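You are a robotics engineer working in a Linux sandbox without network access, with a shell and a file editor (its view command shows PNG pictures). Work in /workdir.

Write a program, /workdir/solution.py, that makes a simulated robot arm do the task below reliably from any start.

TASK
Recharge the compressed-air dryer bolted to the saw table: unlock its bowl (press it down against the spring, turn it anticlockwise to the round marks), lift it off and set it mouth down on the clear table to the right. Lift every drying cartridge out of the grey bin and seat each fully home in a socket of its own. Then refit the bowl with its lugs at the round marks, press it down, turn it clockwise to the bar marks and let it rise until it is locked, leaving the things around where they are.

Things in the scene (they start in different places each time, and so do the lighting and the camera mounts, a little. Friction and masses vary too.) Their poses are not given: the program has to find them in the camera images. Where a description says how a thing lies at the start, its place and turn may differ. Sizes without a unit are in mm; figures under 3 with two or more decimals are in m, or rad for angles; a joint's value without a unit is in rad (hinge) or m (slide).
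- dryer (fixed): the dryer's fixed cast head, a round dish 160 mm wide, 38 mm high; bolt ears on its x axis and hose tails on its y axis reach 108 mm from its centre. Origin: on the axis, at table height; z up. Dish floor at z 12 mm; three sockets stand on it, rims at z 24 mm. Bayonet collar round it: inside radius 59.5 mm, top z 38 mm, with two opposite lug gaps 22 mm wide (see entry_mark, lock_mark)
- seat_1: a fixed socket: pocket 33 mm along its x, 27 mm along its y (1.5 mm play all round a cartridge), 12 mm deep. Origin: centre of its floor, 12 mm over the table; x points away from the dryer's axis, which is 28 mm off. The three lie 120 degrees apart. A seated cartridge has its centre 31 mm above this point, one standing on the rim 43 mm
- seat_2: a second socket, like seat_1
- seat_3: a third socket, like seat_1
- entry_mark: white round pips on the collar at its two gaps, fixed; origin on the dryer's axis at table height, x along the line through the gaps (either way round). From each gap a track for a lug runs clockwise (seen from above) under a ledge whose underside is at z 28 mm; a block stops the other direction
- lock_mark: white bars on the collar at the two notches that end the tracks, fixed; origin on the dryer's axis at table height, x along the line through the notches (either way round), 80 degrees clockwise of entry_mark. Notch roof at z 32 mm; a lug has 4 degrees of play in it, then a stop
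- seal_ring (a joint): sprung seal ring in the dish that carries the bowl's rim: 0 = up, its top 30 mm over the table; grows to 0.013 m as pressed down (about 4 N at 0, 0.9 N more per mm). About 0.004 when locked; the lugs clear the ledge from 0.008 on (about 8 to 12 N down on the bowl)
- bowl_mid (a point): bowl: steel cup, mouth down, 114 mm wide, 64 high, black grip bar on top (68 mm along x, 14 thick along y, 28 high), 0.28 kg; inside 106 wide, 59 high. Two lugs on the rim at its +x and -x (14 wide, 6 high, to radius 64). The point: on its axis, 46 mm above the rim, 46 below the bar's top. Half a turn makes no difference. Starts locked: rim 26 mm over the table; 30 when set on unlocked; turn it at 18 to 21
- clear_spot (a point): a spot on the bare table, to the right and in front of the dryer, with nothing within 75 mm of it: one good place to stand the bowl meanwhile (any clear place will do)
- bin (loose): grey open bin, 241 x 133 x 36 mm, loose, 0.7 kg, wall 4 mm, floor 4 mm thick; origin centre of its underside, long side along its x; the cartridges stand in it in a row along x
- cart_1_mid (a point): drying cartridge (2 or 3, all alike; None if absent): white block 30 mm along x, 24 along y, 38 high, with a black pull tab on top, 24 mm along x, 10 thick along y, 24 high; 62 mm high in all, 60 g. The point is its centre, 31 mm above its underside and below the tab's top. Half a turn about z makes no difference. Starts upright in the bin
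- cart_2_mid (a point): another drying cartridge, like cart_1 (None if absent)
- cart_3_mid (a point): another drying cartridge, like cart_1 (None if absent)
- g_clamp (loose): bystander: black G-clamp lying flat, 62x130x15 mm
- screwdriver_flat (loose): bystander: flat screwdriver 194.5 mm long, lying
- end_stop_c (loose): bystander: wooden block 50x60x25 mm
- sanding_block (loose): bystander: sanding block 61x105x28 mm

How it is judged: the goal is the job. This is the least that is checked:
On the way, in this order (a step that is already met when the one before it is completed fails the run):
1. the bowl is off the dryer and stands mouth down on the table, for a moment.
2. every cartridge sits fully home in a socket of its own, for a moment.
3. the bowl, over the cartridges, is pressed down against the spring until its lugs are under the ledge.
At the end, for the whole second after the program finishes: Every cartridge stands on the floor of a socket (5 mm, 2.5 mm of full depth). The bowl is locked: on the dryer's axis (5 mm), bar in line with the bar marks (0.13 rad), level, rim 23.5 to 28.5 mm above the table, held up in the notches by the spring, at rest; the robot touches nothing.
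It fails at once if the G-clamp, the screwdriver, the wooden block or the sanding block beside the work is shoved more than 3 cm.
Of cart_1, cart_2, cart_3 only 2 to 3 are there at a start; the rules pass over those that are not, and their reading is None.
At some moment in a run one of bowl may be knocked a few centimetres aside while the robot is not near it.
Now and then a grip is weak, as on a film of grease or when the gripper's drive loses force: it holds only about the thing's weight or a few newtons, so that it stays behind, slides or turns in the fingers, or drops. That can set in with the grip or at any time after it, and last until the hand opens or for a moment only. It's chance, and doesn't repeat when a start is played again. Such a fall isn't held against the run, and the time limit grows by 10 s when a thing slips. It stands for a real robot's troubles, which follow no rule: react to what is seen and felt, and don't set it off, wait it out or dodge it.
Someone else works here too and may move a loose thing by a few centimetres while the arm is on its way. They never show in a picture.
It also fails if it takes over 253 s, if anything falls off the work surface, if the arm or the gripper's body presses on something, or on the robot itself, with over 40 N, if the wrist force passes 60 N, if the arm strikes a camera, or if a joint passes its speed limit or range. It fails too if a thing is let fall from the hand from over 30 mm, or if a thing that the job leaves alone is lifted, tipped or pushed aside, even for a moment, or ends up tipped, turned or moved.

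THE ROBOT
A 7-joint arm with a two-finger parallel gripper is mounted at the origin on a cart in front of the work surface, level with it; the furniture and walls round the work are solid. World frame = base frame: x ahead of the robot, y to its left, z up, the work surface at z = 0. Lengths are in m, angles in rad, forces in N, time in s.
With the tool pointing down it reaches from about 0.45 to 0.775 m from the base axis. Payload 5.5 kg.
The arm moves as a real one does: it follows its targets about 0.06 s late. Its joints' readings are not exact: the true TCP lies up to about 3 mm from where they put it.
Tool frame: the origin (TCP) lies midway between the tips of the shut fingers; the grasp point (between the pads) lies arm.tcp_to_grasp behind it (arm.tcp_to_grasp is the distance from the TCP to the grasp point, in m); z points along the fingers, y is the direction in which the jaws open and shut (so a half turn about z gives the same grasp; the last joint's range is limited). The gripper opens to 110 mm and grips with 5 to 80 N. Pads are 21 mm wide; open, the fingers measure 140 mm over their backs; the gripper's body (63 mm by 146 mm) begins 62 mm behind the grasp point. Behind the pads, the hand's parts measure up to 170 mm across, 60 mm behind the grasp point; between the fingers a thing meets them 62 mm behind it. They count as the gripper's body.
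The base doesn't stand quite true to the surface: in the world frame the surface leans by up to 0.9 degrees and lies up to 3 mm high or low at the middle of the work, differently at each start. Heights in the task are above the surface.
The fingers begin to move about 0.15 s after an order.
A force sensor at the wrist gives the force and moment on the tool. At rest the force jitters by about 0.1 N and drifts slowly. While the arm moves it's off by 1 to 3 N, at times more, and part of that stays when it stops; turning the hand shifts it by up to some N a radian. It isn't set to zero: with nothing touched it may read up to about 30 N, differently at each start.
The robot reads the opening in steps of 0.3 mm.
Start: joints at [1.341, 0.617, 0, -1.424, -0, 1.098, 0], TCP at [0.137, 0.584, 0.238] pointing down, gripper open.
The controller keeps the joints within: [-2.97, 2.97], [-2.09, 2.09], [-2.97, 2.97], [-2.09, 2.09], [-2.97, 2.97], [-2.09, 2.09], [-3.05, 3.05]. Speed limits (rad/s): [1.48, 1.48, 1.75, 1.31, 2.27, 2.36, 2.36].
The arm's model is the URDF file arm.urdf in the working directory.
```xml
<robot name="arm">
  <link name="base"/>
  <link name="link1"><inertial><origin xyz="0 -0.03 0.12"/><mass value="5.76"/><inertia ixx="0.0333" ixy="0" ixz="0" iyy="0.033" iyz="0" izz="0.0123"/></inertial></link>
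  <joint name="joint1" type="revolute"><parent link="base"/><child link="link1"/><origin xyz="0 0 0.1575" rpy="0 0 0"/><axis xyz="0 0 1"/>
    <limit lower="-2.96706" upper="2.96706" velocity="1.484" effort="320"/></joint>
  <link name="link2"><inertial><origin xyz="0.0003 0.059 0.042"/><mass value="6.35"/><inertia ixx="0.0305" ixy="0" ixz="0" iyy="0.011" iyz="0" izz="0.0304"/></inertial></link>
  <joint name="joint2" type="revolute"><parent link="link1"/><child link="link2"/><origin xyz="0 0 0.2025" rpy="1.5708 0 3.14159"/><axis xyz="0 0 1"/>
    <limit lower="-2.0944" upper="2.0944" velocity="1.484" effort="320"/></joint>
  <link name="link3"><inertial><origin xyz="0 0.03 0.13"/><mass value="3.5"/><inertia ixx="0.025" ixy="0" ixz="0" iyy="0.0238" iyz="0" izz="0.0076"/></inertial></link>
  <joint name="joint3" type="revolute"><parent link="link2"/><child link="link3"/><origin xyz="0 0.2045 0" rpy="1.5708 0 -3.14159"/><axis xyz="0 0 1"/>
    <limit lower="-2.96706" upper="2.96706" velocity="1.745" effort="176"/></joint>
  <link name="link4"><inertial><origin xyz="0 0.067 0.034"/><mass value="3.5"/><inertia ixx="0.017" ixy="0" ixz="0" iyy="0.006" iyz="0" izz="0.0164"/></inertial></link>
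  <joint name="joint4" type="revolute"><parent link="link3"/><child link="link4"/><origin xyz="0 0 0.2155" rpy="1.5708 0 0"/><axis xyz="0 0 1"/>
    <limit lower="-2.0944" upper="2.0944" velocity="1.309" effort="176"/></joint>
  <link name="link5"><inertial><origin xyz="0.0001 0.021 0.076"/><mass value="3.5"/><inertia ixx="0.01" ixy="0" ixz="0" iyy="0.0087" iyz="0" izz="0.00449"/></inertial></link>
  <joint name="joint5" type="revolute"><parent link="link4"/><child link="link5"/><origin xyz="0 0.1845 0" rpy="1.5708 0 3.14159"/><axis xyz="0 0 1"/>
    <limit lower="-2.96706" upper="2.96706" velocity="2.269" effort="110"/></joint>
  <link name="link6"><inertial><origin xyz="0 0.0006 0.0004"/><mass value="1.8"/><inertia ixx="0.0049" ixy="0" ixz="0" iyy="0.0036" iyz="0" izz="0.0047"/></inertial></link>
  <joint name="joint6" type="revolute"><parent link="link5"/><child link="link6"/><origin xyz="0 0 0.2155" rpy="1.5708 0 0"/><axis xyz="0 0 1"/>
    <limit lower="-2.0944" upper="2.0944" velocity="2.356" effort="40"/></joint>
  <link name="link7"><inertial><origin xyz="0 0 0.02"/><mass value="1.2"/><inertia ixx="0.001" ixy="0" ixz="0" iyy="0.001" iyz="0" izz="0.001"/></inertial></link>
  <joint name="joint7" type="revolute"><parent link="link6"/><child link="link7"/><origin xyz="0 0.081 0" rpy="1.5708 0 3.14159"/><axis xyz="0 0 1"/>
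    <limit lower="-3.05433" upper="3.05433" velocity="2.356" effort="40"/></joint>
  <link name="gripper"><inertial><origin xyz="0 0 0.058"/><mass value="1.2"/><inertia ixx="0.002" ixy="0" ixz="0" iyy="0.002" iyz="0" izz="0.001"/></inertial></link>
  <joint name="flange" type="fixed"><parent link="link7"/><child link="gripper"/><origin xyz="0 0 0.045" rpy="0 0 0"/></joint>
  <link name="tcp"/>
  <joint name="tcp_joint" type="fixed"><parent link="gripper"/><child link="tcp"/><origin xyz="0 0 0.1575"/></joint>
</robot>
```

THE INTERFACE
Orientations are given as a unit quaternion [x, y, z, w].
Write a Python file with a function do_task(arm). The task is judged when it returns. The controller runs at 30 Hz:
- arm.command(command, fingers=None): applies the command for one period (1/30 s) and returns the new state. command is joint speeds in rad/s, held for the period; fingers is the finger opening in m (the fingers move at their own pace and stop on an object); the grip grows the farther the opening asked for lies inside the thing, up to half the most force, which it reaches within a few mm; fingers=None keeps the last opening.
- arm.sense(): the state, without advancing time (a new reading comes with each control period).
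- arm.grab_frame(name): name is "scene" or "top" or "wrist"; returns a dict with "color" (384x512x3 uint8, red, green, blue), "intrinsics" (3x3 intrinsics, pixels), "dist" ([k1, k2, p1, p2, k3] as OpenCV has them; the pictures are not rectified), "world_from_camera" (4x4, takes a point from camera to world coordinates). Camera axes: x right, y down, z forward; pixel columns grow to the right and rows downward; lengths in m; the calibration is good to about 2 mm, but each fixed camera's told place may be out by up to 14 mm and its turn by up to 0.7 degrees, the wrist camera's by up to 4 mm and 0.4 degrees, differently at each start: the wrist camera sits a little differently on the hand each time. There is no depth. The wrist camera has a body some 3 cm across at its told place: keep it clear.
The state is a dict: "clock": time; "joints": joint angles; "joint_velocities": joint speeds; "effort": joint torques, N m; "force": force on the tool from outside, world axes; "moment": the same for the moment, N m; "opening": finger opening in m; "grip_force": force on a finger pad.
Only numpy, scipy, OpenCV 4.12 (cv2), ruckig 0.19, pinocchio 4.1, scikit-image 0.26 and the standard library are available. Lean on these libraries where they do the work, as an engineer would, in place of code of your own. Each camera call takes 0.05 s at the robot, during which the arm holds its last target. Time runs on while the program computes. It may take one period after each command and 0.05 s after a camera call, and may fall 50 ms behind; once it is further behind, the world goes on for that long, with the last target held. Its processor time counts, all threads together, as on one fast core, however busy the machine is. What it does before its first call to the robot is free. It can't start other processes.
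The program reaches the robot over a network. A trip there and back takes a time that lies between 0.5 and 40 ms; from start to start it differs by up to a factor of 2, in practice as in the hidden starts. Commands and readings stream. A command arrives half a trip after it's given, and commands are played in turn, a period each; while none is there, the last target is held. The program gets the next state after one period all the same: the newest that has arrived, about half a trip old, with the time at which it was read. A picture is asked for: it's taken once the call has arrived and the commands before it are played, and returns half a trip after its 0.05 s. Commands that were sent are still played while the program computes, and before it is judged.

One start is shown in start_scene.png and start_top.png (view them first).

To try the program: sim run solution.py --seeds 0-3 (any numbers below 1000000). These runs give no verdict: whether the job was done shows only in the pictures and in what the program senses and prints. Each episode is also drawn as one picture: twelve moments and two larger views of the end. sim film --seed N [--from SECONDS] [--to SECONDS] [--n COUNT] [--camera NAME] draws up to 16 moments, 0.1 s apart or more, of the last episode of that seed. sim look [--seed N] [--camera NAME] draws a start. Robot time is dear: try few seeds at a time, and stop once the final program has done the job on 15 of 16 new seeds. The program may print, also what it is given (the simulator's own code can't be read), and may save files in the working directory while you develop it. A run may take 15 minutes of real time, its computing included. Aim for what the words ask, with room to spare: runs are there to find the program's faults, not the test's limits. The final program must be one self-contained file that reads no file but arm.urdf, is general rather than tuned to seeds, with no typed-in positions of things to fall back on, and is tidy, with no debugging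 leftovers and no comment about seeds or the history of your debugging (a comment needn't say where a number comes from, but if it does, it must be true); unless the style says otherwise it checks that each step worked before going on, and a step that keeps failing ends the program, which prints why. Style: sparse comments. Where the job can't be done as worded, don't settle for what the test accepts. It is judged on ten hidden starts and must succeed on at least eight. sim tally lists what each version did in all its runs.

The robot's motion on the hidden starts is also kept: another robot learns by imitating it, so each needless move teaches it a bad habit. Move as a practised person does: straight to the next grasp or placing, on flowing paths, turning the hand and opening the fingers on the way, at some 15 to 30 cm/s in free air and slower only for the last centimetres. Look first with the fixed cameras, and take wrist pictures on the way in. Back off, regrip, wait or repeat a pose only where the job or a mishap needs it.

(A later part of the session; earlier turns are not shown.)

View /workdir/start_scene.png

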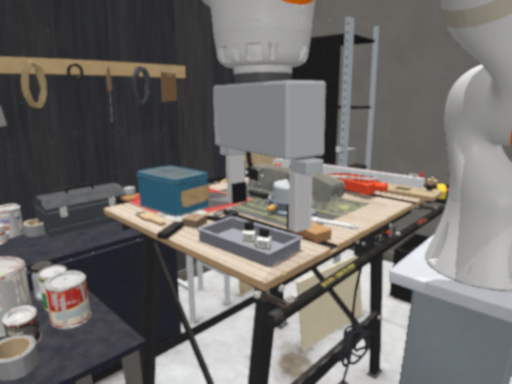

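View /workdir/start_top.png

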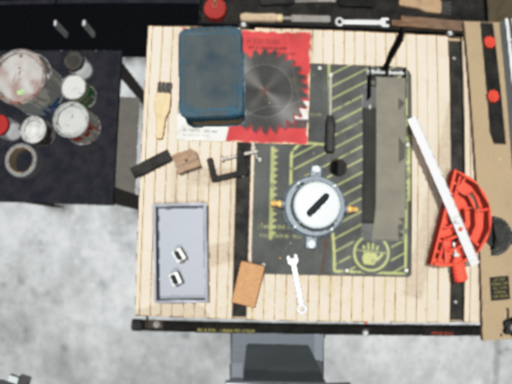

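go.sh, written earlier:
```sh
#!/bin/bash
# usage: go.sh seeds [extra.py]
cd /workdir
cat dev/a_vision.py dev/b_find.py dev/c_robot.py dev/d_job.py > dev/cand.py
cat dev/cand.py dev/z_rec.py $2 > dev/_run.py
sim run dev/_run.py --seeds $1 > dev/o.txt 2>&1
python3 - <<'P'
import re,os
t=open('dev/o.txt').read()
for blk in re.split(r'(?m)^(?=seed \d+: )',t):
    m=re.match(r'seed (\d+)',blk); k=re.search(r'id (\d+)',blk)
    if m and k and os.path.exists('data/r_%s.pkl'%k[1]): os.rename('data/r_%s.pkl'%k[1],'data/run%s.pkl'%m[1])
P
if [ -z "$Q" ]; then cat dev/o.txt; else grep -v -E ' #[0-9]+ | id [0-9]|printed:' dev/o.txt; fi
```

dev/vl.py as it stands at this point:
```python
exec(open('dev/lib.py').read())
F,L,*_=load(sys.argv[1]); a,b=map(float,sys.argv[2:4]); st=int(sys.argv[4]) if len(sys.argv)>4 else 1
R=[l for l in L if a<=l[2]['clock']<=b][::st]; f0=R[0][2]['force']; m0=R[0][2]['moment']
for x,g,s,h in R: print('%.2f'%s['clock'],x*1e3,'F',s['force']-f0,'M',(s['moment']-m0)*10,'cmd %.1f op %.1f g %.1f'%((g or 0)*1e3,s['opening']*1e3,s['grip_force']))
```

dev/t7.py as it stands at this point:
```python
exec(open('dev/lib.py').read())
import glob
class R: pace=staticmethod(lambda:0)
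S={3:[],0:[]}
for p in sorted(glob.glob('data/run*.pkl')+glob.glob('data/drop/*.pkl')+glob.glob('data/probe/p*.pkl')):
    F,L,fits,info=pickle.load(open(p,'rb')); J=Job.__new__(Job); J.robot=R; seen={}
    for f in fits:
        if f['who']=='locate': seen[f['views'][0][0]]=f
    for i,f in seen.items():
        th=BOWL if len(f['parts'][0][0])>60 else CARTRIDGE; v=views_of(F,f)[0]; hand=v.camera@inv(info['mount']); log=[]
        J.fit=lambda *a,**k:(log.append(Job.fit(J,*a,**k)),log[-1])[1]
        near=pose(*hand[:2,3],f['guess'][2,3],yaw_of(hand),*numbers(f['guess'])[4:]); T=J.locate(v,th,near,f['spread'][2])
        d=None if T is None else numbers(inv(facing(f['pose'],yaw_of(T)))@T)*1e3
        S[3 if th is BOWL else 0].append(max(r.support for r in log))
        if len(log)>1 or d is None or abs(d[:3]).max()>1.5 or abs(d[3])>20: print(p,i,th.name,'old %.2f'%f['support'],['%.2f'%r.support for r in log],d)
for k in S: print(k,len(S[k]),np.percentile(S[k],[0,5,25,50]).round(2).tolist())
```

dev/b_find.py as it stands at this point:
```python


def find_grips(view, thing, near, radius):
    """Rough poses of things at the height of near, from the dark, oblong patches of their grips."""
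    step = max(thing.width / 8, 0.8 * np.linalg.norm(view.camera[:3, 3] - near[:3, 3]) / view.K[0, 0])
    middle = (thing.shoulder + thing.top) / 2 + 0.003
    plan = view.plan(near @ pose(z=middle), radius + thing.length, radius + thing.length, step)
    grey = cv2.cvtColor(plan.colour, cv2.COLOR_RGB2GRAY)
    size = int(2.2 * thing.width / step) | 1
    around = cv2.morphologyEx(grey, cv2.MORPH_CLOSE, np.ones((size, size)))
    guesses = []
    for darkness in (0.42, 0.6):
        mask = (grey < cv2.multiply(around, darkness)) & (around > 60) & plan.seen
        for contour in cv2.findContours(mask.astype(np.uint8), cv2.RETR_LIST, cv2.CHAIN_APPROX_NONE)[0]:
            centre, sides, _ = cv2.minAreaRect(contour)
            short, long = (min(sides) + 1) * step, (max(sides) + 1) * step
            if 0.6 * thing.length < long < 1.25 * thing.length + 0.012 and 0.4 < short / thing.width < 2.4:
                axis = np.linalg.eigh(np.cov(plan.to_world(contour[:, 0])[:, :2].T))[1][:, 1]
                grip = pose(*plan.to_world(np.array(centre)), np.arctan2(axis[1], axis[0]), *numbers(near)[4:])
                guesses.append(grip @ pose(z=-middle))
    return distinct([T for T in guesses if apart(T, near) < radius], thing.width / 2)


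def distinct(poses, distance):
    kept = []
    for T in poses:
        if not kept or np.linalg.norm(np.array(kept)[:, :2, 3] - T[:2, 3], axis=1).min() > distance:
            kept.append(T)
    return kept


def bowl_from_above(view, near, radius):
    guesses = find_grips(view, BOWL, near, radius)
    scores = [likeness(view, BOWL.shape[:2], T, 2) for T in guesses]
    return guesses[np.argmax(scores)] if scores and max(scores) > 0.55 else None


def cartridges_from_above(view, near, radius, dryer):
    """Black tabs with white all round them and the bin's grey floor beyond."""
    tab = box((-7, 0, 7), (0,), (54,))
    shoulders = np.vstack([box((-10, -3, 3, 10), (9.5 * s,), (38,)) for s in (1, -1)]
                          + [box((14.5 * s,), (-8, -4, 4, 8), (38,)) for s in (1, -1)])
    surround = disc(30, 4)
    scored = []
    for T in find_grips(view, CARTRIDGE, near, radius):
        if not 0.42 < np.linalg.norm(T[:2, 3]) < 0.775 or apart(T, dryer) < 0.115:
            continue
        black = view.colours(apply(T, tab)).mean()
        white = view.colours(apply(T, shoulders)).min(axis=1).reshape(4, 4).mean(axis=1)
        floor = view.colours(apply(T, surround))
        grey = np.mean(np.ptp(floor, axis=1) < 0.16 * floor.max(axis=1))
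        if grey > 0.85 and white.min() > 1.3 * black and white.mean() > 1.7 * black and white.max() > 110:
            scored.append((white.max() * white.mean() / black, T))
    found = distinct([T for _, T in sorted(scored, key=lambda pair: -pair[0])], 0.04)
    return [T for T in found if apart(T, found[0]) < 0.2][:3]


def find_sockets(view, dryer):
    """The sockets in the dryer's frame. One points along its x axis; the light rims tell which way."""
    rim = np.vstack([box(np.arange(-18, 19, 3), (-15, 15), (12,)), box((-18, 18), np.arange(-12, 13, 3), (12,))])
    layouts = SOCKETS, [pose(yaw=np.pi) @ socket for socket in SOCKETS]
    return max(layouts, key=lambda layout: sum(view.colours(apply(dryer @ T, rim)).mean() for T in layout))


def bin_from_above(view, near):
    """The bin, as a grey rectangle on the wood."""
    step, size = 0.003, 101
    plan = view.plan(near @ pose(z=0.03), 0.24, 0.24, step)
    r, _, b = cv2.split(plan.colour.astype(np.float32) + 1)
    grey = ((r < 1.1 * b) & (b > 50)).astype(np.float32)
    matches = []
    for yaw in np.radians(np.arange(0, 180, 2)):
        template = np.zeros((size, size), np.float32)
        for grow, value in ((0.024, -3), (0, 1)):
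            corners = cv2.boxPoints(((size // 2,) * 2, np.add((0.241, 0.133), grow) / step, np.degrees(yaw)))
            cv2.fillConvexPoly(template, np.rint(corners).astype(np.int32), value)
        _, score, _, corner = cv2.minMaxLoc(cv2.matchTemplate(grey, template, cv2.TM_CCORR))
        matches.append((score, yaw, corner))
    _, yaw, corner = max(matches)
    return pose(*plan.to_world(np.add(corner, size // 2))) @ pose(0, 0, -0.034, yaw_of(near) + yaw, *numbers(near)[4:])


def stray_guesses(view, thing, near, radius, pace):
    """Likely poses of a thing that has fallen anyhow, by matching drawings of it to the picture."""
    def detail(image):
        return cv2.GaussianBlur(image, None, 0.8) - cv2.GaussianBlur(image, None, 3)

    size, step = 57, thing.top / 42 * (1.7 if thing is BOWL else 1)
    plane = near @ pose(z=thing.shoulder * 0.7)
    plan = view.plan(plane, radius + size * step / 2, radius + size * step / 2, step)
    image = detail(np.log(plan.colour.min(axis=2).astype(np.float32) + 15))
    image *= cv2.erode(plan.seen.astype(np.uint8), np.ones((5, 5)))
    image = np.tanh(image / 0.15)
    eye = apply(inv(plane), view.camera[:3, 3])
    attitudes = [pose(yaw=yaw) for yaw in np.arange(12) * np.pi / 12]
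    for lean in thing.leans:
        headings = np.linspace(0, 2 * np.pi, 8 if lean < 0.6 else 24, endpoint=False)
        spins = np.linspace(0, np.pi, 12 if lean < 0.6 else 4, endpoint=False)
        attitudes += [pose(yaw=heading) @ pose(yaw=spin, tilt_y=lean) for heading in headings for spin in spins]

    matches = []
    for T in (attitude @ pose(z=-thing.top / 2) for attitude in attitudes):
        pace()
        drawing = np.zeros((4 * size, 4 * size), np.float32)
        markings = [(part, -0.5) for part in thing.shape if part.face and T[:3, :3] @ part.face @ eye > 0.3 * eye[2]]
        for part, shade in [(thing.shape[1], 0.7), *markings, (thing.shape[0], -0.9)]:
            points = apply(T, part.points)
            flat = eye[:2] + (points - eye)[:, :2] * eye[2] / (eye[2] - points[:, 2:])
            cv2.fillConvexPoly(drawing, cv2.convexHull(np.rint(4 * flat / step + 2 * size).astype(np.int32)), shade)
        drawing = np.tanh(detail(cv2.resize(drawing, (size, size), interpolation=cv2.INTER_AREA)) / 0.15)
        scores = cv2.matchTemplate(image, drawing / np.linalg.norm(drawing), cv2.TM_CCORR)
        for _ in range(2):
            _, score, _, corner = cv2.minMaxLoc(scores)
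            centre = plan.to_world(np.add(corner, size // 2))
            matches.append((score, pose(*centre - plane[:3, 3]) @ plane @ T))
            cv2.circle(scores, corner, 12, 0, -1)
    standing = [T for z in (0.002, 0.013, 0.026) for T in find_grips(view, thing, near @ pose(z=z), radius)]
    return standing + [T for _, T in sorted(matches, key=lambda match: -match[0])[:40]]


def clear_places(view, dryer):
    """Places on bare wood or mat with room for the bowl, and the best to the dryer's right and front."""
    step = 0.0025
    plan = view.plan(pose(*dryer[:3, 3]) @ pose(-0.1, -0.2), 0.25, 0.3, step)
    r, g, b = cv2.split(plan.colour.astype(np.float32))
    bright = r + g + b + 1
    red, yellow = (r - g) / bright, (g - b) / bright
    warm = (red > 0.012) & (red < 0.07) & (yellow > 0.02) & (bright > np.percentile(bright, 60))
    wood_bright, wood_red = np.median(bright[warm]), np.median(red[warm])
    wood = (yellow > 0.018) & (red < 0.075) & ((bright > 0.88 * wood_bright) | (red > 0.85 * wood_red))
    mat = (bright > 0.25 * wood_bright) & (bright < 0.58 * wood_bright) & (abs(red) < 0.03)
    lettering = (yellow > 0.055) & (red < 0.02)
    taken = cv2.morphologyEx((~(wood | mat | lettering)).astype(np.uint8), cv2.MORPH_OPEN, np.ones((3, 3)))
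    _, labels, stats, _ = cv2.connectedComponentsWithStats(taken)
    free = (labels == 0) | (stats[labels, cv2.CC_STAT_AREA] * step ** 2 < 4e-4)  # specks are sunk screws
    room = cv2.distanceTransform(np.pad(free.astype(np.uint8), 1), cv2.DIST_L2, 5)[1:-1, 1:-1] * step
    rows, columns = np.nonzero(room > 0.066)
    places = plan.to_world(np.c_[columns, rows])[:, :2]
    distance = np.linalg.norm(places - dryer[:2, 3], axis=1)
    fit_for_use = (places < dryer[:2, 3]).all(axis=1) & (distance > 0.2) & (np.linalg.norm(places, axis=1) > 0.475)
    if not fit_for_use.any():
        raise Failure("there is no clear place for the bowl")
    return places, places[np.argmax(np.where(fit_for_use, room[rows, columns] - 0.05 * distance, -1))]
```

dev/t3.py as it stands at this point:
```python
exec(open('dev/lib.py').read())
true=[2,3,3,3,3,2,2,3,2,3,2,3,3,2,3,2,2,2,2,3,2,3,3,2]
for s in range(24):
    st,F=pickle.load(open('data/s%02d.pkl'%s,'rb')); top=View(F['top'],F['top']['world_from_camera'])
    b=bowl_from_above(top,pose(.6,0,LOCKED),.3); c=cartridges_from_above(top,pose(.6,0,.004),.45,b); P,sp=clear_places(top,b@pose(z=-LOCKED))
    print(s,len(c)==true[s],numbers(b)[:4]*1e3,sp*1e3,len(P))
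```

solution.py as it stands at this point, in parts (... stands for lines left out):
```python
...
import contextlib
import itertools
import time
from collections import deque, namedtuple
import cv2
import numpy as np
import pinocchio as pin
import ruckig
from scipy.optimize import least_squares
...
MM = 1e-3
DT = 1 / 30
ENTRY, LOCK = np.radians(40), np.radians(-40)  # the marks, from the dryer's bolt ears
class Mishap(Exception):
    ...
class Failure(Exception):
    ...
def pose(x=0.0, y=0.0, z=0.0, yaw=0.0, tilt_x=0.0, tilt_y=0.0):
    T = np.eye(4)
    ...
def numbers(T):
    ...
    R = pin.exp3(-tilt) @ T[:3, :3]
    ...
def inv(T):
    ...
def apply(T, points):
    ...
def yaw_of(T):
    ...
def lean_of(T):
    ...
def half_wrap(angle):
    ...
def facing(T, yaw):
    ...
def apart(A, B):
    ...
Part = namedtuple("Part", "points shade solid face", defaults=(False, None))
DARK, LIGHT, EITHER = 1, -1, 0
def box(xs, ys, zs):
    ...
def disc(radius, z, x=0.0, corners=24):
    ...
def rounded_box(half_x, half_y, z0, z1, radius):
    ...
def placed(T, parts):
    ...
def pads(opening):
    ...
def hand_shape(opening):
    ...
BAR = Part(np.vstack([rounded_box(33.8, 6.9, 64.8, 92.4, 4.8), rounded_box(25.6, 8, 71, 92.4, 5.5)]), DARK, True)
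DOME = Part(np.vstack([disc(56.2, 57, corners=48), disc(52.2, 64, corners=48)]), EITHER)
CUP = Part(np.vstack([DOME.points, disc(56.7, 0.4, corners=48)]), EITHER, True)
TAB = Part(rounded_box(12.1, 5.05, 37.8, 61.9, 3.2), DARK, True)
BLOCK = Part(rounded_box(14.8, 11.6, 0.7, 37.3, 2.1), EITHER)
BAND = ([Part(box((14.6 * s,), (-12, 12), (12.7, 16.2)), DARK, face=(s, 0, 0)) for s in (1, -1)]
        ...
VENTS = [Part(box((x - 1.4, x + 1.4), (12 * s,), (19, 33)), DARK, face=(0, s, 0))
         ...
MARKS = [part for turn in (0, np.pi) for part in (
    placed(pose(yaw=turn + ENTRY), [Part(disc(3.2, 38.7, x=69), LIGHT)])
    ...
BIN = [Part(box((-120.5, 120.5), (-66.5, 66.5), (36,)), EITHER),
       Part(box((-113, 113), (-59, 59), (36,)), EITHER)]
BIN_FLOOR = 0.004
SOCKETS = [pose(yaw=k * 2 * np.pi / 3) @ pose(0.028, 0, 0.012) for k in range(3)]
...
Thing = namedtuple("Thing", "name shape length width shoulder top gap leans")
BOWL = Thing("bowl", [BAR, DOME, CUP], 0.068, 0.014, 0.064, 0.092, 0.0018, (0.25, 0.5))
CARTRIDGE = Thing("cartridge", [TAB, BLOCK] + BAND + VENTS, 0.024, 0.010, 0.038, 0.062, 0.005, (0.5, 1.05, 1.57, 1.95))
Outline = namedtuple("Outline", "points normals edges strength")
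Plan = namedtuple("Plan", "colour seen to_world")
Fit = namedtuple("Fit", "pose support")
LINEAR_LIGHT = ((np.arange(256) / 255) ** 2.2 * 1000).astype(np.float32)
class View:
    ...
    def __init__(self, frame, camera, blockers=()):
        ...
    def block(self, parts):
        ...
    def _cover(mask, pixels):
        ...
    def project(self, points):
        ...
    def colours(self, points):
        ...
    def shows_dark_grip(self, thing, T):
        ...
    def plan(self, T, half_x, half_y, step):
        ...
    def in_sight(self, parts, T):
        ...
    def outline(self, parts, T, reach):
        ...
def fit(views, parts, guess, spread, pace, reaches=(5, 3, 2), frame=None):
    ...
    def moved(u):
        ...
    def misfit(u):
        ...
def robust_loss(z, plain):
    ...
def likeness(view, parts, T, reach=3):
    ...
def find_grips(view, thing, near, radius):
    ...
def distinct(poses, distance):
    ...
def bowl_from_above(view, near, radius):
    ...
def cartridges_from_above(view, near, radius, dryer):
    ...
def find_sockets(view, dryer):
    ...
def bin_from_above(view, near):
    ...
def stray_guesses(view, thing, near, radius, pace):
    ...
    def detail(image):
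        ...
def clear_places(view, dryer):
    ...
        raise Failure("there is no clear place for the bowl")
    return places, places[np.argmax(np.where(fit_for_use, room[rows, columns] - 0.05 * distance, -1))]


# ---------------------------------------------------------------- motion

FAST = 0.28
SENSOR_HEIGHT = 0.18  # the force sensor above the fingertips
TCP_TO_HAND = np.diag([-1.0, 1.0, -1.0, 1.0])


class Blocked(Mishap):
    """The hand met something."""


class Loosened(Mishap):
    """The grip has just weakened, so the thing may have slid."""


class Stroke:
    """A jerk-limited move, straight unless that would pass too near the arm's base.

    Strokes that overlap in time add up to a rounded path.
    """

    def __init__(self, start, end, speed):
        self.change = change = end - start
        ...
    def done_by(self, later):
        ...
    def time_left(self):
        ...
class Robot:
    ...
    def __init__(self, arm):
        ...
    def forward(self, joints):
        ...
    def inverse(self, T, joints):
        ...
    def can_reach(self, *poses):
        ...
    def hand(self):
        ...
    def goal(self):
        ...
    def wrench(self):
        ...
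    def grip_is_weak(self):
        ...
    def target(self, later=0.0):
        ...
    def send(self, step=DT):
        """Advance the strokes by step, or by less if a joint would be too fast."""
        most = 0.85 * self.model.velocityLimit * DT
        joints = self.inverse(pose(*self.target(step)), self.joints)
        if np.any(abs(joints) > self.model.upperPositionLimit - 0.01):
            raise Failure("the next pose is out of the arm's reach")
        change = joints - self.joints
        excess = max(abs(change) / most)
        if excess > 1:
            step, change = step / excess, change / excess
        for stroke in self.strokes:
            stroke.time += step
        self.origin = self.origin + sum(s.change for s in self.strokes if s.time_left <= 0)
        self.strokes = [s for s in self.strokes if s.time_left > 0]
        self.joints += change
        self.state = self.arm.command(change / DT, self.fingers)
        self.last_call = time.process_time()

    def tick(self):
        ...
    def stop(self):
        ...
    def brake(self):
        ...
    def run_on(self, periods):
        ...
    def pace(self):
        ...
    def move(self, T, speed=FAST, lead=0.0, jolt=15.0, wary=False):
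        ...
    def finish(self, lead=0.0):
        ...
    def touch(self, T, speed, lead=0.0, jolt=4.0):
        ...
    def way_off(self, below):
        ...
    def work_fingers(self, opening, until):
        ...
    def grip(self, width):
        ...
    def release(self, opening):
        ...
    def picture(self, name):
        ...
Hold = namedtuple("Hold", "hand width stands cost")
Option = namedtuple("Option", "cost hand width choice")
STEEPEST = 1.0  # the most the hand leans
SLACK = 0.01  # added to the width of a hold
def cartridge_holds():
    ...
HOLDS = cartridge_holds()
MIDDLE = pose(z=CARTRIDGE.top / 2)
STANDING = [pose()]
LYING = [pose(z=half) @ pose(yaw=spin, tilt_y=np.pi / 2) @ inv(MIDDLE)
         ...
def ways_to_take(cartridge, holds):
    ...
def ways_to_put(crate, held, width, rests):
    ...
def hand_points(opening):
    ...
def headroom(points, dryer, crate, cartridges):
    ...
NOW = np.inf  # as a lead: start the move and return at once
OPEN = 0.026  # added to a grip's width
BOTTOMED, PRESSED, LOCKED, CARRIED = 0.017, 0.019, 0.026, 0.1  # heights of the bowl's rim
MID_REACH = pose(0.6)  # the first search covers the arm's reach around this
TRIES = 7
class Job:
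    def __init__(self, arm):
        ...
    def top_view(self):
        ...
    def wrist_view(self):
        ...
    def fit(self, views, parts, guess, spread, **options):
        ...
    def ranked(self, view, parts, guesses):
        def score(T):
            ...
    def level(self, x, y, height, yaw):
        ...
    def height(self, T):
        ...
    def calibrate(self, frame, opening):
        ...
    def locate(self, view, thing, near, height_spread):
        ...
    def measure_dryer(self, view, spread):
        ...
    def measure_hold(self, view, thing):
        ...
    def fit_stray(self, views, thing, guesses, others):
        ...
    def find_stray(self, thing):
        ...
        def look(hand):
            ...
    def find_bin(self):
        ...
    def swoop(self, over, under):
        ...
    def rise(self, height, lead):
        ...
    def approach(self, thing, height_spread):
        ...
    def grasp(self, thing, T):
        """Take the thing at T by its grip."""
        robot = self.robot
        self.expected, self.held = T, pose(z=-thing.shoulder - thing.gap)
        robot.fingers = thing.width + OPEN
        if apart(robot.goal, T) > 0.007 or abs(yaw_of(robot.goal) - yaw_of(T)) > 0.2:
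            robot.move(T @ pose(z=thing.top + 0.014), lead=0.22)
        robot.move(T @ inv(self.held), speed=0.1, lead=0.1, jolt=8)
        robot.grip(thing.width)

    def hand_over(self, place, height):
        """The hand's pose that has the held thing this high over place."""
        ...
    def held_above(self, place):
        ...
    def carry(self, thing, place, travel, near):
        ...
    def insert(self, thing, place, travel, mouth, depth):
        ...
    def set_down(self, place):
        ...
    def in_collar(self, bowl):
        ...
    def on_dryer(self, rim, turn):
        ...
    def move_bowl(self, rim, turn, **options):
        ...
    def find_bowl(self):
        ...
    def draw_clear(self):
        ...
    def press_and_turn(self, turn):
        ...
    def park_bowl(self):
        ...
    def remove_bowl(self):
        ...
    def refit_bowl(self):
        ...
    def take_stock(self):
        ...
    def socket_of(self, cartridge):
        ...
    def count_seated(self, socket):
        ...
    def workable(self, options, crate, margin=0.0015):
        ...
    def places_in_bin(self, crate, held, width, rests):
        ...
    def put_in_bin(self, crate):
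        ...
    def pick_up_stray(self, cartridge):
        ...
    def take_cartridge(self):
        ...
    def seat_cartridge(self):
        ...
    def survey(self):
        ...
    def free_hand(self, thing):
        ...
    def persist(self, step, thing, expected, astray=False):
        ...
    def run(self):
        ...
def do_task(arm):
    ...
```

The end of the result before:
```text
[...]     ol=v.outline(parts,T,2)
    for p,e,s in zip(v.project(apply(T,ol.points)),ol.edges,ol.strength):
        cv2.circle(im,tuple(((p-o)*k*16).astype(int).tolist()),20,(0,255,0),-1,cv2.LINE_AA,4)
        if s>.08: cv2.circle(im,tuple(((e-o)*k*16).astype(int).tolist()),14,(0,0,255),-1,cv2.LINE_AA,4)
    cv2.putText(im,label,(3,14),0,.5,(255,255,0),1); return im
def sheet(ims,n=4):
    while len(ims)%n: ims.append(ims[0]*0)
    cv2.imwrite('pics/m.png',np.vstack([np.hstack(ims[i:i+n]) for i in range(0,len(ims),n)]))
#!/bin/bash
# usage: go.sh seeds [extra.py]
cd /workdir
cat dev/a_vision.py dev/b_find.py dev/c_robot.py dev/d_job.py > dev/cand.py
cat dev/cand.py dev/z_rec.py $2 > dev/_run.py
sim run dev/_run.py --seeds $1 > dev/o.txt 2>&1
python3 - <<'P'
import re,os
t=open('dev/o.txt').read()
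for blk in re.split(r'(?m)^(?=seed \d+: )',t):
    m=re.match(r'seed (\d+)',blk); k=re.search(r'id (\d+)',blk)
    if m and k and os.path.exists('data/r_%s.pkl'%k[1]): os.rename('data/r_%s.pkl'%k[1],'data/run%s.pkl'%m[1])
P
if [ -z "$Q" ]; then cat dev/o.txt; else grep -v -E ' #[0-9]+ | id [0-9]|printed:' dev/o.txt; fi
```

```bash
cd /workdir && cat dev/z_rec.py; ls data | head -100; cat > dev/t12.py <<'E'
exec(open('dev/lib.py').read())
import glob,re
rim = np.vstack([box(np.arange(-18, 19, 3), (-15, 15), (12,)), box((-18, 18), np.arange(-12, 13, 3), (12,))])
ims=[]
for p in sorted(glob.glob('data/run*.pkl')):
    s=re.search(r'run(\w+)',p)[1]
    try:
        F,L,fits,info=load(s); i=[i for i,f in enumerate(F) if f['name']=='top'][1]; top=View(F[i],info['shift']@F[i]['world_from_camera']); D=info['dryer']
    except Exception as e: print(s,e); continue
    hole=box(np.arange(-3,4),np.arange(-3,4),(0,)); ring=np.vstack([disc(8,0)])
    out=[]
    for a in (0,np.pi):
        r=np.mean([top.colours(apply(D@pose(yaw=a)@T,rim)).mean() for T in SOCKETS])
        h=np.mean([top.colours(apply(D@pose(yaw=a)@T,hole)).mean(axis=1).min() for T in SOCKETS])
        g=np.mean([np.median(top.colours(apply(D@pose(yaw=a)@T,ring)).mean(axis=1)) for T in SOCKETS])
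        out.append((r,h,g))
    out=np.array(out); print(s,out.ravel(),'rim',out[1,0]-out[0,0],'rim-hole %.0f'%((out[1,0]-out[1,1])-(out[0,0]-out[0,1])),'ring-hole %.0f'%((out[1,2]-out[1,1])-(out[0,2]-out[0,1])))
    im=top.plan(D@pose(z=.012),.06,.06,.0005).colour[...,::-1].copy(); cv2.putText(im,s,(3,15),0,.55,(0,0,255),2); ims.append(im)
sheet(ims,8)
E
python3 dev/t12.py
```

```text


# ======== dev recorder
import pickle, traceback, sys
np.set_printoptions(precision=1, suppress=True, linewidth=200)
class Rec:
    def __init__(s, arm): s.arm=arm; s.log=[]; s.frames=[]; s.fits=[]; s.id=time.time_ns(); s.st=None; s.job=None
    def sense(s): s.st=s.arm.sense(); return s.st
    def command(s,v,f=None):
        if FAULT: f=FAULT(s,f)
        s.st=s.arm.command(v,f); r=s.job.robot; s.log.append((r.target(),f,s.st,r.held_width)); return s.st
    def grab_frame(s,n):
        f=s.arm.grab_frame(n); s.frames.append(dict(f,name=n,tag='%.1f'%s.st['clock'],st=s.st)); f['idx']=len(s.frames)-1; return f
FAULT=None
_do=do_task; _fit=fit; _vi=View.__init__; _ji=Job.__init__
def do_task(arm):
    global fit, REC
    rec=REC=Rec(arm); print('id',rec.id)
    def vi(s,frame,*a,**k): _vi(s,frame,*a,**k); s.idx=frame['idx']
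    def ji(s,a): rec.job=s; _ji(s,a)
    View.__init__=vi; Job.__init__=ji
    def fit(views,parts,guess,spread,pace,**k):
        t=rec.st['clock']; r=_fit(views,parts,guess,spread,pace,**k); fr=sys._getframe(1)
        while fr.f_code.co_name in('fit','refine','<listcomp>','<genexpr>','<lambda>'): fr=fr.f_back
        who=fr.f_code.co_name
        rec.fits.append(dict(who=who,views=[(v.idx,v.camera.copy(),np.packbits(v.hidden)) for v in views],parts=[tuple(p) for p in parts],guess=guess,spread=spread,k=k,pose=r.pose,support=r.support))
        print('%5.1f +%.2f #%d %s f%s s=%.2f'%(t,rec.st['clock']-t,len(rec.fits)-1,who,[v.idx for v in views],r.support),'d',numbers(inv(guess)@r.pose)*1e3,'->',numbers(r.pose)*1e3)
        return r
    try: _do(rec)
    except BaseException: traceback.print_exc(limit=-4,file=sys.stdout)
    finally:
        j=rec.job; w=[(l[2]['clock'],l[2]['grip_force']) for l in rec.log if l[3] and l[2]['grip_force']<32]
        ev=[]
        for t,g in w:
            if ev and t-ev[-1][1]<.3: ev[-1][1]=t; ev[-1][2].append(g)
            else: ev.append([t,t,[g]])
        print('end %.1f'%rec.st['clock'],'weak:',['%.1f-%.1f med %.0f'%(a,b,np.median(g)) for a,b,g in ev])
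        pickle.dump((rec.frames,rec.log,rec.fits,dict(mount=j.mount,told=j.told_mount,dryer=j.dryer,shift=j.top_shift)),open('data/r_%d.pkl'%rec.id,'wb'))
bench.pkl
drop
p1.pkl
p2.pkl
probe
run0.pkl
run1.pkl
run10.pkl
run11.pkl
run12.pkl
run13.pkl
run14.pkl
run15.pkl
run16.pkl
run17.pkl
run18.pkl
run19.pkl
run2.pkl
run20.pkl
run21.pkl
run22.pkl
run23.pkl
run24.pkl
run25.pkl
run26.pkl
run27.pkl
run3.pkl
run35.pkl
run4.pkl
run42.pkl
run43.pkl
run5.pkl
run6.pkl
run7.pkl
run8.pkl
run9.pkl
s00.pkl
s01.pkl
s02.pkl
s03.pkl
s04.pkl
s05.pkl
s06.pkl
s07.pkl
s08.pkl
s09.pkl
s10.pkl
s11.pkl
s12.pkl
s13.pkl
s14.pkl
s15.pkl
s16.pkl
s17.pkl
s18.pkl
s19.pkl
s20.pkl
s21.pkl
s22.pkl
s23.pkl
val1.txt
val2.txt
val3.txt
val4.txt
0 [176.7 166.2 173.  214.   97.8 163.8] rim 37.348484848484816 rim-hole 106 ring-hole 59
1 [163.3 156.8 164.9 190.2  90.4 157. ] rim 26.95959595959593 rim-hole 93 ring-hole 58
10 [192.1 187.  193.7 205.  121.1 189.4] rim 12.916666666666657 rim-hole 79 ring-hole 62
11 [140.2 128.4 148.6 199.3  85.9 136.5] rim 59.083333333333314 rim-hole 102 ring-hole 30
12 [214.  208.4 212.9 224.8 132.8 208.6] rim 10.775252525252483 rim-hole 86 ring-hole 71
13 [208.6 203.7 208.7 222.6 142.4 205. ] rim 14.098484848484873 rim-hole 75 ring-hole 58
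14 [188.6 180.6 189.9 207.2 123.1 183.8] rim 18.55555555555557 rim-hole 76 ring-hole 51
15 [202.7 198.9 204.2 211.8 138.8 201.2] rim 9.116161616161634 rim-hole 69 ring-hole 57
16 [181.3 176.6 182.6 200.9 107.3 177.6] rim 19.613636363636346 rim-hole 89 ring-hole 64
17 [156.7 153.3 157.3 177.9  97.4 152.6] rim 21.196969696969717 rim-hole 77 ring-hole 51
18 [182.8 178.2 182.6 210.7 107.6 176.5] rim 27.906565656565675 rim-hole 99 ring-hole 65
19 [196.6 192.  197.8 211.3 119.7 192.1] rim 14.626262626262616 rim-hole 87 ring-hole 67
2 [153.5 142.2 163.4 177.1  97.2 152.8] rim 23.616161616161634 rim-hole 69 ring-hole 34
20 [131.6 108.4 139.1 170.9  84.1 126.6] rim 39.30555555555557 rim-hole 64 ring-hole 12
21 [172.4 167.9 177.3 195.  112.2 169.4] rim 22.603535353535335 rim-hole 78 ring-hole 48
22 [189.3 185.7 193.4 210.3 120.3 185.9] rim 21.085858585858603 rim-hole 86 ring-hole 58
23 [105.2  72.9 104.4 142.4  54.2  90.4] rim 37.10858585858584 rim-hole 56 ring-hole 5
24 [177.9 170.2 181.  194.6 113.6 179. ] rim 16.626262626262672 rim-hole 73 ring-hole 55
25 [129.3  99.3 133.1 179.2  83.  118.9] rim 49.893939393939405 rim-hole 66 ring-hole 2
26 [189.9 184.9 191.6 211.6 129.  184.4] rim 21.68434343434342 rim-hole 78 ring-hole 49
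27 [164.3 158.1 170.6 194.3  93.8 158. ] rim 29.936868686868706 rim-hole 94 ring-hole 52
3 [214.  209.  214.6 215.6 147.1 212.7] rim 1.5353535353535506 rim-hole 63 ring-hole 60
35 [166.4 159.4 165.5 185.5 102.  159.7] rim 19.101010101010075 rim-hole 77 ring-hole 52
4 'shift'
42 [187.6 186.4 192.8 196.4 121.3 191.6] rim 8.79797979797982 rim-hole 74 ring-hole 64
43 [207.3 211.4 213.3 197.8 139.2 209.8] rim -9.51262626262627 rim-hole 63 ring-hole 69
5 [198.3 196.4 201.3 208.9 127.2 196.9] rim 10.598484848484873 rim-hole 80 ring-hole 65
6 [175.8 170.9 175.9 187.8 110.6 171.1] rim 12.01515151515153 rim-hole 72 ring-hole 56
7 [176.9 174.7 178.9 188.4 107.2 174.8] rim 11.436868686868735 rim-hole 79 ring-hole 63
8 [199.2 190.6 198.9 214.7 125.  194.8] rim 15.494949494949509 rim-hole 81 ring-hole 61
9 [190.8 189.7 195.9 199.2 116.8 189.8] rim 8.41161616161611 rim-hole 81 ring-hole 67
```

```bash
cd /workdir && cat > /tmp/e.py <<'E'
exec(open('dev/ed.py').read())
rep('b_find','''    """The sockets in the dryer's frame. One points along its x axis; the light rims tell which way."""
    rim = np.vstack([box(np.arange(-18, 19, 3), (-15, 15), (12,)), box((-18, 18), np.arange(-12, 13, 3), (12,))])
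    layouts = SOCKETS, [pose(yaw=np.pi) @ socket for socket in SOCKETS]
    return max(layouts, key=lambda layout: sum(view.colours(apply(dryer @ T, rim)).mean() for T in layout))
''','''    """The sockets in the dryer's frame. One points along its x axis; light rims and dark bores tell which way."""
    rim = np.vstack([box(np.arange(-18, 19, 3), (-15, 15), (12,)), box((-18, 18), np.arange(-12, 13, 3), (12,))])
    bore = box(range(-3, 4), range(-3, 4), (0,))

    def contrast(T):
        return view.colours(apply(dryer @ T, rim)).mean() - view.colours(apply(dryer @ T, bore)).mean(axis=1).min()

    layouts = SOCKETS, [pose(yaw=np.pi) @ socket for socket in SOCKETS]
    return max(layouts, key=lambda layout: sum(map(contrast, layout)))
''')
rep('c_robot','''class Stroke:
''','''def within_reach(T):
    """The hand's pose T, leant outwards about the fingertips if the elbow could not bend enough for it."""
    wrist = (T @ pose(z=WRIST_HEIGHT))[:3, 3] - (0, 0, SHOULDER_HEIGHT)
    lean = np.clip((LEAST_SPAN - np.linalg.norm(wrist)) / WRIST_HEIGHT, 0, 0.15)
    x, y = lean * wrist[:2] / np.linalg.norm(wrist[:2])
    return pose(*T[:3, 3], 0, -y, x) @ pose(*-T[:3, 3]) @ T


class Stroke:
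''','''SENSOR_HEIGHT = 0.18  # the force sensor above the fingertips
''','''SENSOR_HEIGHT, WRIST_HEIGHT = 0.18, 0.2835  # above the fingertips
SHOULDER_HEIGHT = 0.36
LEAST_SPAN = 0.42  # from shoulder to wrist
''','self.inverse(pose(*self.target(step)), self.joints)','self.inverse(within_reach(pose(*self.target(step))), self.joints)')
rep('d_job','''        robot.grip(thing.width)

    def hand_over''','''        robot.grip(thing.width)
        self.held = pose(tilt_y=numbers(inv(within_reach(robot.goal)) @ T)[5]) @ self.held

    def hand_over''')
E
python3 /tmp/e.py; cat > dev/t3b.py <<'E'
exec(open('dev/lib.py').read())
import inspect
src=open('dev/b_find.py').read(); src=src[src.index('def clear_places'):].replace('    return places, places[np','    return places, room[rows,columns], distance, fit_for_use, places[np'); exec(src)
for s in range(24):
    st,F=pickle.load(open('data/s%02d.pkl'%s,'rb')); top=View(F['top'],F['top']['world_from_camera'])
    b=bowl_from_above(top,pose(.6,0,LOCKED),.3); P,room,d,ok,sp=clear_places(top,b@pose(z=-LOCKED)); r=np.linalg.norm(P,axis=1)
    o=[]
    for w in (0,.3,.6):
        i=np.argmax(np.where(ok,room-.05*d+w*np.minimum(r-.5,0),-1)); o+= [P[i]*1e3,np.array([r[i],room[i],d[i]])*1e3]
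    print(s,*o)
E
python3 dev/t3b.py
```

```text
0 [ 408.5 -244.2] [475.9 104.5 270.5] [ 408.5 -244.2] [475.9 104.5 270.5] [ 408.5 -246.7] [477.2 103.9 272.3]
1 [ 413.4 -235.3] [475.6  90.  316.6] [ 413.4 -235.3] [475.6  90.  316.6] [ 413.4 -235.3] [475.6  90.  316.6]
2 [ 414.9 -232.4] [475.6 107.5 316.6] [ 414.9 -239.9] [479.3 107.5 323.2] [ 414.9 -239.9] [479.3 107.5 323.2]
3 [ 396.1 -283.4] [487.   93.  313.6] [ 396.1 -283.4] [487.   93.  313.6] [ 421.1 -273.4] [502.1  87.4 291.3]
4 [ 404.5 -249.9] [475.5  90.4 318.5] [ 407.  -249.9] [477.6  89.9 317.1] [ 407.  -249.9] [477.6  89.9 317.1]
5 [ 409.9 -243.4] [476.7 101.4 331.5] [ 409.9 -243.4] [476.7 101.4 331.5] [ 409.9 -243.4] [476.7 101.4 331.5]
6 [ 409.4 -255.9] [482.8 104.4 248.2] [ 411.9 -255.9] [484.9 103.9 247.1] [ 411.9 -255.9] [484.9 103.9 247.1]
7 [ 412.5 -236.9] [475.7 105.  324.1] [ 415.  -244.4] [481.6 105.  329.3] [ 415.  -244.4] [481.6 105.  329.3]
8 [ 405.3 -247.9] [475.1 107.5 328.8] [ 405.3 -252.9] [477.7 107.5 333.2] [ 405.3 -252.9] [477.7 107.5 333.2]
9 [ 419.4 -235.3] [481.  106.4 263.2] [ 421.9 -237.8] [484.4 106.  263.6] [ 421.9 -237.8] [484.4 106.  263.6]
10 [ 410.7 -241.8] [476.6  98.5 296.1] [ 410.7 -241.8] [476.6  98.5 296.1] [ 410.7 -241.8] [476.6  98.5 296.1]
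11 [ 403.1 -253. ] [475.9  95.  296.3] [ 403.1 -253. ] [475.9  95.  296.3] [ 403.1 -253. ] [475.9  95.  296.3]
12 [ 411.7 -239.2] [476.1  98.4 329.9] [ 411.7 -239.2] [476.1  98.4 329.9] [ 411.7 -239.2] [476.1  98.4 329.9]
13 [ 418.1 -227.5] [476.  104.4 313. ] [ 418.1 -227.5] [476.  104.4 313. ] [ 420.6 -240. ] [484.2 102.4 322.5]
14 [ 411.1 -240. ] [476.  100.4 316.6] [ 413.6 -237.5] [476.9 100.  313.2] [ 413.6 -237.5] [476.9 100.  313.2]
15 [ 409.2 -242.2] [475.5 103.  333.1] [ 409.2 -242.2] [475.5 103.  333.1] [ 409.2 -242.2] [475.5 103.  333.1]
16 [ 398.1 -260. ] [475.4 105.9 306.5] [ 398.1 -260. ] [475.4 105.9 306.5] [ 398.1 -260. ] [475.4 105.9 306.5]
17 [ 408.8 -242.1] [475.1  90.  307.7] [ 408.8 -242.1] [475.1  90.  307.7] [ 408.8 -242.1] [475.1  90.  307.7]
18 [ 418.3 -227.3] [476.  100.  306.7] [ 418.3 -232.3] [478.4 100.  311.1] [ 418.3 -232.3] [478.4 100.  311.1]
19 [ 425.9 -213.2] [476.3  99.9 311.1] [ 425.9 -233.2] [485.6 100.  328.7] [ 425.9 -233.2] [485.6 100.  328.7]
20 [ 388.5 -292.1] [486.   95.  317.9] [ 388.5 -292.1] [486.   95.  317.9] [ 408.5 -287.1] [499.2  86.9 301.5]
21 [ 416.7 -232. ] [476.9 107.5 325.4] [ 416.7 -234.5] [478.2 107.5 327.6] [ 416.7 -234.5] [478.2 107.5 327.6]
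22 [ 405.7 -248.3] [475.6 102.5 290.6] [ 405.7 -250.8] [476.9 102.5 292.7] [ 405.7 -250.8] [476.9 102.5 292.7]
23 [ 406.1 -247.2] [475.4 105.  317.6] [ 406.1 -249.7] [476.7 105.  319.7] [ 406.1 -249.7] [476.7 105.  319.7]
```

```bash
cd /workdir && cat > /tmp/e.py <<'E'
exec(open('dev/ed.py').read())
rep('c_robot','''leant outwards about the fingertips if the elbow could not bend enough for it."""''','''leant outwards and raised a little if the elbow could not bend enough for it."""''',
'''    return pose(*T[:3, 3], 0, -y, x) @ pose(*-T[:3, 3]) @ T''','''    return pose(*T[:3, 3] + (0, 0, 0.03 * lean), 0, -y, x) @ pose(*-T[:3, 3]) @ T''')
rep('d_job','''        self.held = pose(tilt_y=numbers(inv(within_reach(robot.goal)) @ T)[5]) @ self.held
''','''        self.held = pose(*numbers(inv(within_reach(robot.goal)) @ T) * (1, 0, 1, 0, 0, 1))  # the jaws square it up
''')
E
python3 /tmp/e.py; dev/go.sh 42-43 | cut -c1-220
```

```text
seed 42: ran (45.1 s)
  peaks (forces smoothed over 0.04 s; joint_speed as a share of its limit): {'wrist_N': 13.62, 'joint_speed': 0.55}; upsets: ['bowl knocked at 16.6 s']
  printed:
    id 1799222464967904135
      0.2 +0.07 #0 calibrate f[1] s=0.98 d [-0.8 -0.6 -0.4  3.8 -0.7 -2.1] -> [ 1.2  1.4 -0.4  3.8 -0.7 -2.1]
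      3.3 +0.03 #1 locate f[2] s=0.88 d [-1.8 -0.   1.4  8.9 -5.1  0.1] -> [ 625.5   -5.1   27.4 2640.9    4.4   -2.5]
      3.4 +0.03 #2 measure_dryer f[2] s=1.00 d [ 0.5  0.5  0.2 -8.3  0.7 -8.3] -> [626.   -4.4   1.6 189.    6.7 -10.6]
      8.9 +0.03 #3 measure_hold f[3] s=0.89 d [-0.3  0.   0.4 -0.6  1.   6.4] -> [ 408.9 -236.4   93.5  885.7    2.2   -5.8]
     13.3 +0.03 #4 locate f[5] s=0.81 d [ 3.4  0.4 -0.3 46.6 -0.   1.2] -> [  582.9   301.      6.8 -2665.5     7.2   -11.6]
     16.3 +0.03 #5 measure_hold f[6] s=0.84 d [-0.2 -0.   0.9 -0.  -0.1 -8. ] -> [597.3  -7.2  95.6 191.6   7.9 -18.8]
     16.9 +0.03 #6 measure_dryer f[7] s=0.81 d [-0.8  0.1  0.1 -1.8 -0.3 -1.4] -> [625.2  -4.4   1.6 190.2   6.7 -12.1]
     19.2 +0.03 #7 seat_cartridge f[8] s=0.83 d [ 0.1  0.2 -0.2 -2.1  0.6 -4.7] -> [597.6  -9.5  13.1 188.1   8.2 -16.6]
     21.2 +0.03 #8 locate f[10] s=0.84 d [ 3.3  0.3  0.3 91.  -1.4  1. ] -> [  514.1   289.8     6.7 -2689.5     8.4   -11. ]
     24.0 +0.03 #9 measure_hold f[11] s=0.88 d [-0.2 -0.1  1.3 -0.8 -1.2 -3.9] -> [ 631.9   24.3   96.7 1225.3    9.7  -15. ]
     24.7 +0.03 #10 measure_dryer f[12] s=0.87 d [-0.1  0.4  0.  -4.5  3.1  1.1] -> [625.   -4.1   1.6 191.7   9.5 -10.4]
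     27.0 +0.00 #11 seat_cartridge f[13] s=0.82 d [ 0.2  0.1  0.3 -1.1  4.2  0.6] -> [ 634.    22.5   14.3 1237.8   10.3   -6.3]
     29.2 +0.03 #12 locate f[15] s=0.93 d [ 2.6  1.6  2.7  0.5 -7.3 -3.5] -> [ 339.5 -241.7   -0.4  854.4    4.6  -18.4]
    30.4 s, bowl: the hand met something
     32.3 +0.07 #13 measure_hold f[16] s=0.92 d [-0.2 -0.5 -1.2  1.5 -4.6 -5. ] -> [ 403.  -239.2   96.5  855.8    9.2  -15.4]
     32.4 +0.03 #14 measure_hold f[16] s=0.92 d [-0.2 -0.5  1.3  1.4 -4.6 -4.8] -> [ 403.  -239.2   96.5  855.7    9.   -15.2]
     32.4 +0.03 #15 measure_hold f[16] s=0.92 d [  5.1  -0.5   1.5   1.3  -4.4 -74. ] -> [ 403.  -239.2   96.5  855.7    8.6  -14.5]
     35.3 +0.03 #16 locate f[17] s=0.87 d [ 2.1 -0.3  3.5 -1.8  3.3  3.8] -> [ 407.9 -237.9    0.7  854.     8.8   -5.5]
     38.3 +0.00 #17 measure_hold f[18] s=0.81 d [-0.4 -0.  -0.9  0.   1.   4.1] -> [621.9  -7.3  96.1 890.1   7.1  -7.6]
     38.9 +0.03 #18 measure_dryer f[19] s=0.99 d [ 0.5 -0.2 -0.   0.6  0.  -0.7] -> [625.6  -4.1   1.7 189.3   9.7 -11.1]
     43.7 +0.03 #19 locate f[20] s=0.86 d [-1.3  0.   0.1 12.1  1.4 -1.9] -> [ 626.    -4.5   27.8 2633.9    9.5   -8.7]
    Done: 2 cartridges seated and the bowl locked.
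    end 43.8 weak: []
seed 43: ran (48.53 s)
  peaks (forces smoothed over 0.04 s; joint_speed as a share of its limit): {'wrist_N': 22.67, 'joint_speed': 0.78}
  printed:
    id 1799222464984467338
      0.2 +0.03 #0 calibrate f[1] s=0.97 d [ 0.4 -0.2  0.  -2.3 -2.1 -0.3] -> [ 4.4 -0.2  0.  -2.3 -2.1 -0.3]
      3.1 +0.03 #1 locate f[2] s=0.83 d [-2.8  0.   1.4 -2.9  2.5  1.4] -> [ 530.7   -9.3   27.4 2766.9   -2.9   -0.4]
      3.1 +0.03 #2 measure_dryer f[2] s=0.93 d [ 0.5 -0.1  0.6  7.1 -3.3 -3.7] -> [531.2  -9.4   1.9 330.5  -4.8  -5. ]
      8.7 +0.03 #3 measure_hold f[3] s=0.90 d [  0.6  -0.    1.7   0.7   0.5 -19.4] -> [ 409.8 -254.9   99.1 1028.6   11.8  -14.6]
     13.5 +0.03 #4 locate f[5] s=0.84 d [ 0.6  0.2 -0.6  0.   0.5  1.4] -> [  525.9   319.5     3.7 -2376.7    -4.2    -6.3]
     16.7 +0.03 #5 measure_hold f[6] s=0.93 d [ -0.5  -0.1  -2.   -0.3   0.  -10.3] -> [504.  -15.2 100.8 334.1  -1.7 -14.6]
     16.7 +0.03 #6 measure_hold f[6] s=0.93 d [ -0.5  -0.1   0.5  -0.4  -0.1 -10.8] -> [503.9 -15.2 100.7 334.   -1.5 -15.1]
     16.8 +0.03 #7 measure_hold f[6] s=0.72 d [  2.8  -0.2   4.2  -0.3  -0.2 -85.2] -> [503.6 -15.4  99.4 334.1  -0.3 -19.3]
     17.7 +0.03 #8 measure_dryer f[7] s=0.80 d [-1.   1.  -0.   1.4 -1.7 -0.8] -> [529.9  -8.8   1.9 332.   -6.2  -6.3]
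     20.4 +0.00 #9 seat_cartridge f[8] s=0.92 d [-0.1  0.   0.4 -3.3 -3.9 -4.9] -> [503.3 -17.8  14.2 328.7  -8.3 -12.1]
     22.5 +0.03 #10 locate f[10] s=0.86 d [ 0.7  0.1 -0.7 35.9 -0.9  2.4] -> [  459.4   323.2     3.3 -3091.9    -3.9    -7.4]
     25.8 +0.00 #11 measure_hold f[11] s=0.93 d [  0.1  -0.   -1.4   0.5  -0.1 -15.8] -> [ 549.4  -22.5   96.7 -705.2  -16.7  -18.2]
     25.8 +0.03 #12 measure_hold f[11] s=0.93 d [  0.1  -0.   -3.8   0.6  -0.3 -15.2] -> [ 549.4  -22.5   96.8 -705.2  -16.4  -17.7]
     25.8 +0.03 #13 measure_hold f[11] s=0.93 d [  0.1  -0.    1.1   0.5  -0.1 -16.1] -> [ 549.3  -22.5   96.7 -705.2  -16.9  -18.6]
     26.7 +0.03 #14 measure_dryer f[12] s=0.89 d [ 0.3 -0.2 -0.   0.4 -2.8 -1.9] -> [530.2  -8.9   1.9 332.3  -8.2  -9. ]
     28.9 +0.00 #15 seat_cartridge f[13] s=0.93 d [ 0.1  0.1  0.7 -5.8  1.6 -1.5] -> [ 551.4  -27.1   15.  -720.6   -8.   -11.2]
     31.1 +0.03 #16 locate f[15] s=0.92 d [ 0.2  0.2 -0.2 45.1 -1.3  2.3] -> [ 386.6  302.3    3.5 2942.4   -4.1   -7.5]
     34.1 +0.00 #17 measure_hold f[16] s=0.89 d [-0.2 -0.1  0.3 -0.1 -1.3 -9.9] -> [ 532.9   22.8   95.4 1356.6    1.1  -12.8]
     34.7 +0.03 #18 measure_dryer f[17] s=0.83 d [-0.1  0.9 -0.  -0.4  1.6 -0.1] -> [529.8  -8.1   1.9 332.   -6.6  -8.6]
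     36.9 +0.03 #19 seat_cartridge f[18] s=0.86 d [ 0.2 -0.   0.7 -3.9 -0.6 -2.9] -> [ 535.1   19.7   14.5 1375.3   -3.8   -9.7]
     38.9 +0.07 #20 locate f[20] s=0.93 d [ 1.8 -0.2  0.9  6.5 -1.3  0.9] -> [ 411.6 -261.7    3.5 1020.9   -6.2   -5.6]
     41.8 +0.00 #21 measure_hold f[21] s=0.76 d [ 0.1  0.  -0.5 -0.2  0.3  0.2] -> [ 528.    -9.6   96.8 1030.5   -6.4   -8.6]
     42.3 +0.03 #22 measure_dryer f[22] s=0.89 d [ 0.4  0.  -0.   1.1  0.6 -0.5] -> [530.2  -8.    1.9 327.1  -5.9  -8.8]
     47.2 +0.03 #23 locate f[23] s=0.89 d [-1.6  0.1  0.5  6.4 -0.2  0.1] -> [ 530.9   -8.    28.4 2775.8   -5.7   -9. ]
    Done: 3 cartridges seated and the bowl locked.
    end 47.2 weak: ['14.6-20.0 med 17', '23.8-23.9 med 7']
seed 42 drawn, picture: /workdir/pics/film_96_42.png
seed 43 drawn, picture: /workdir/pics/film_96_43.png
2 run
```

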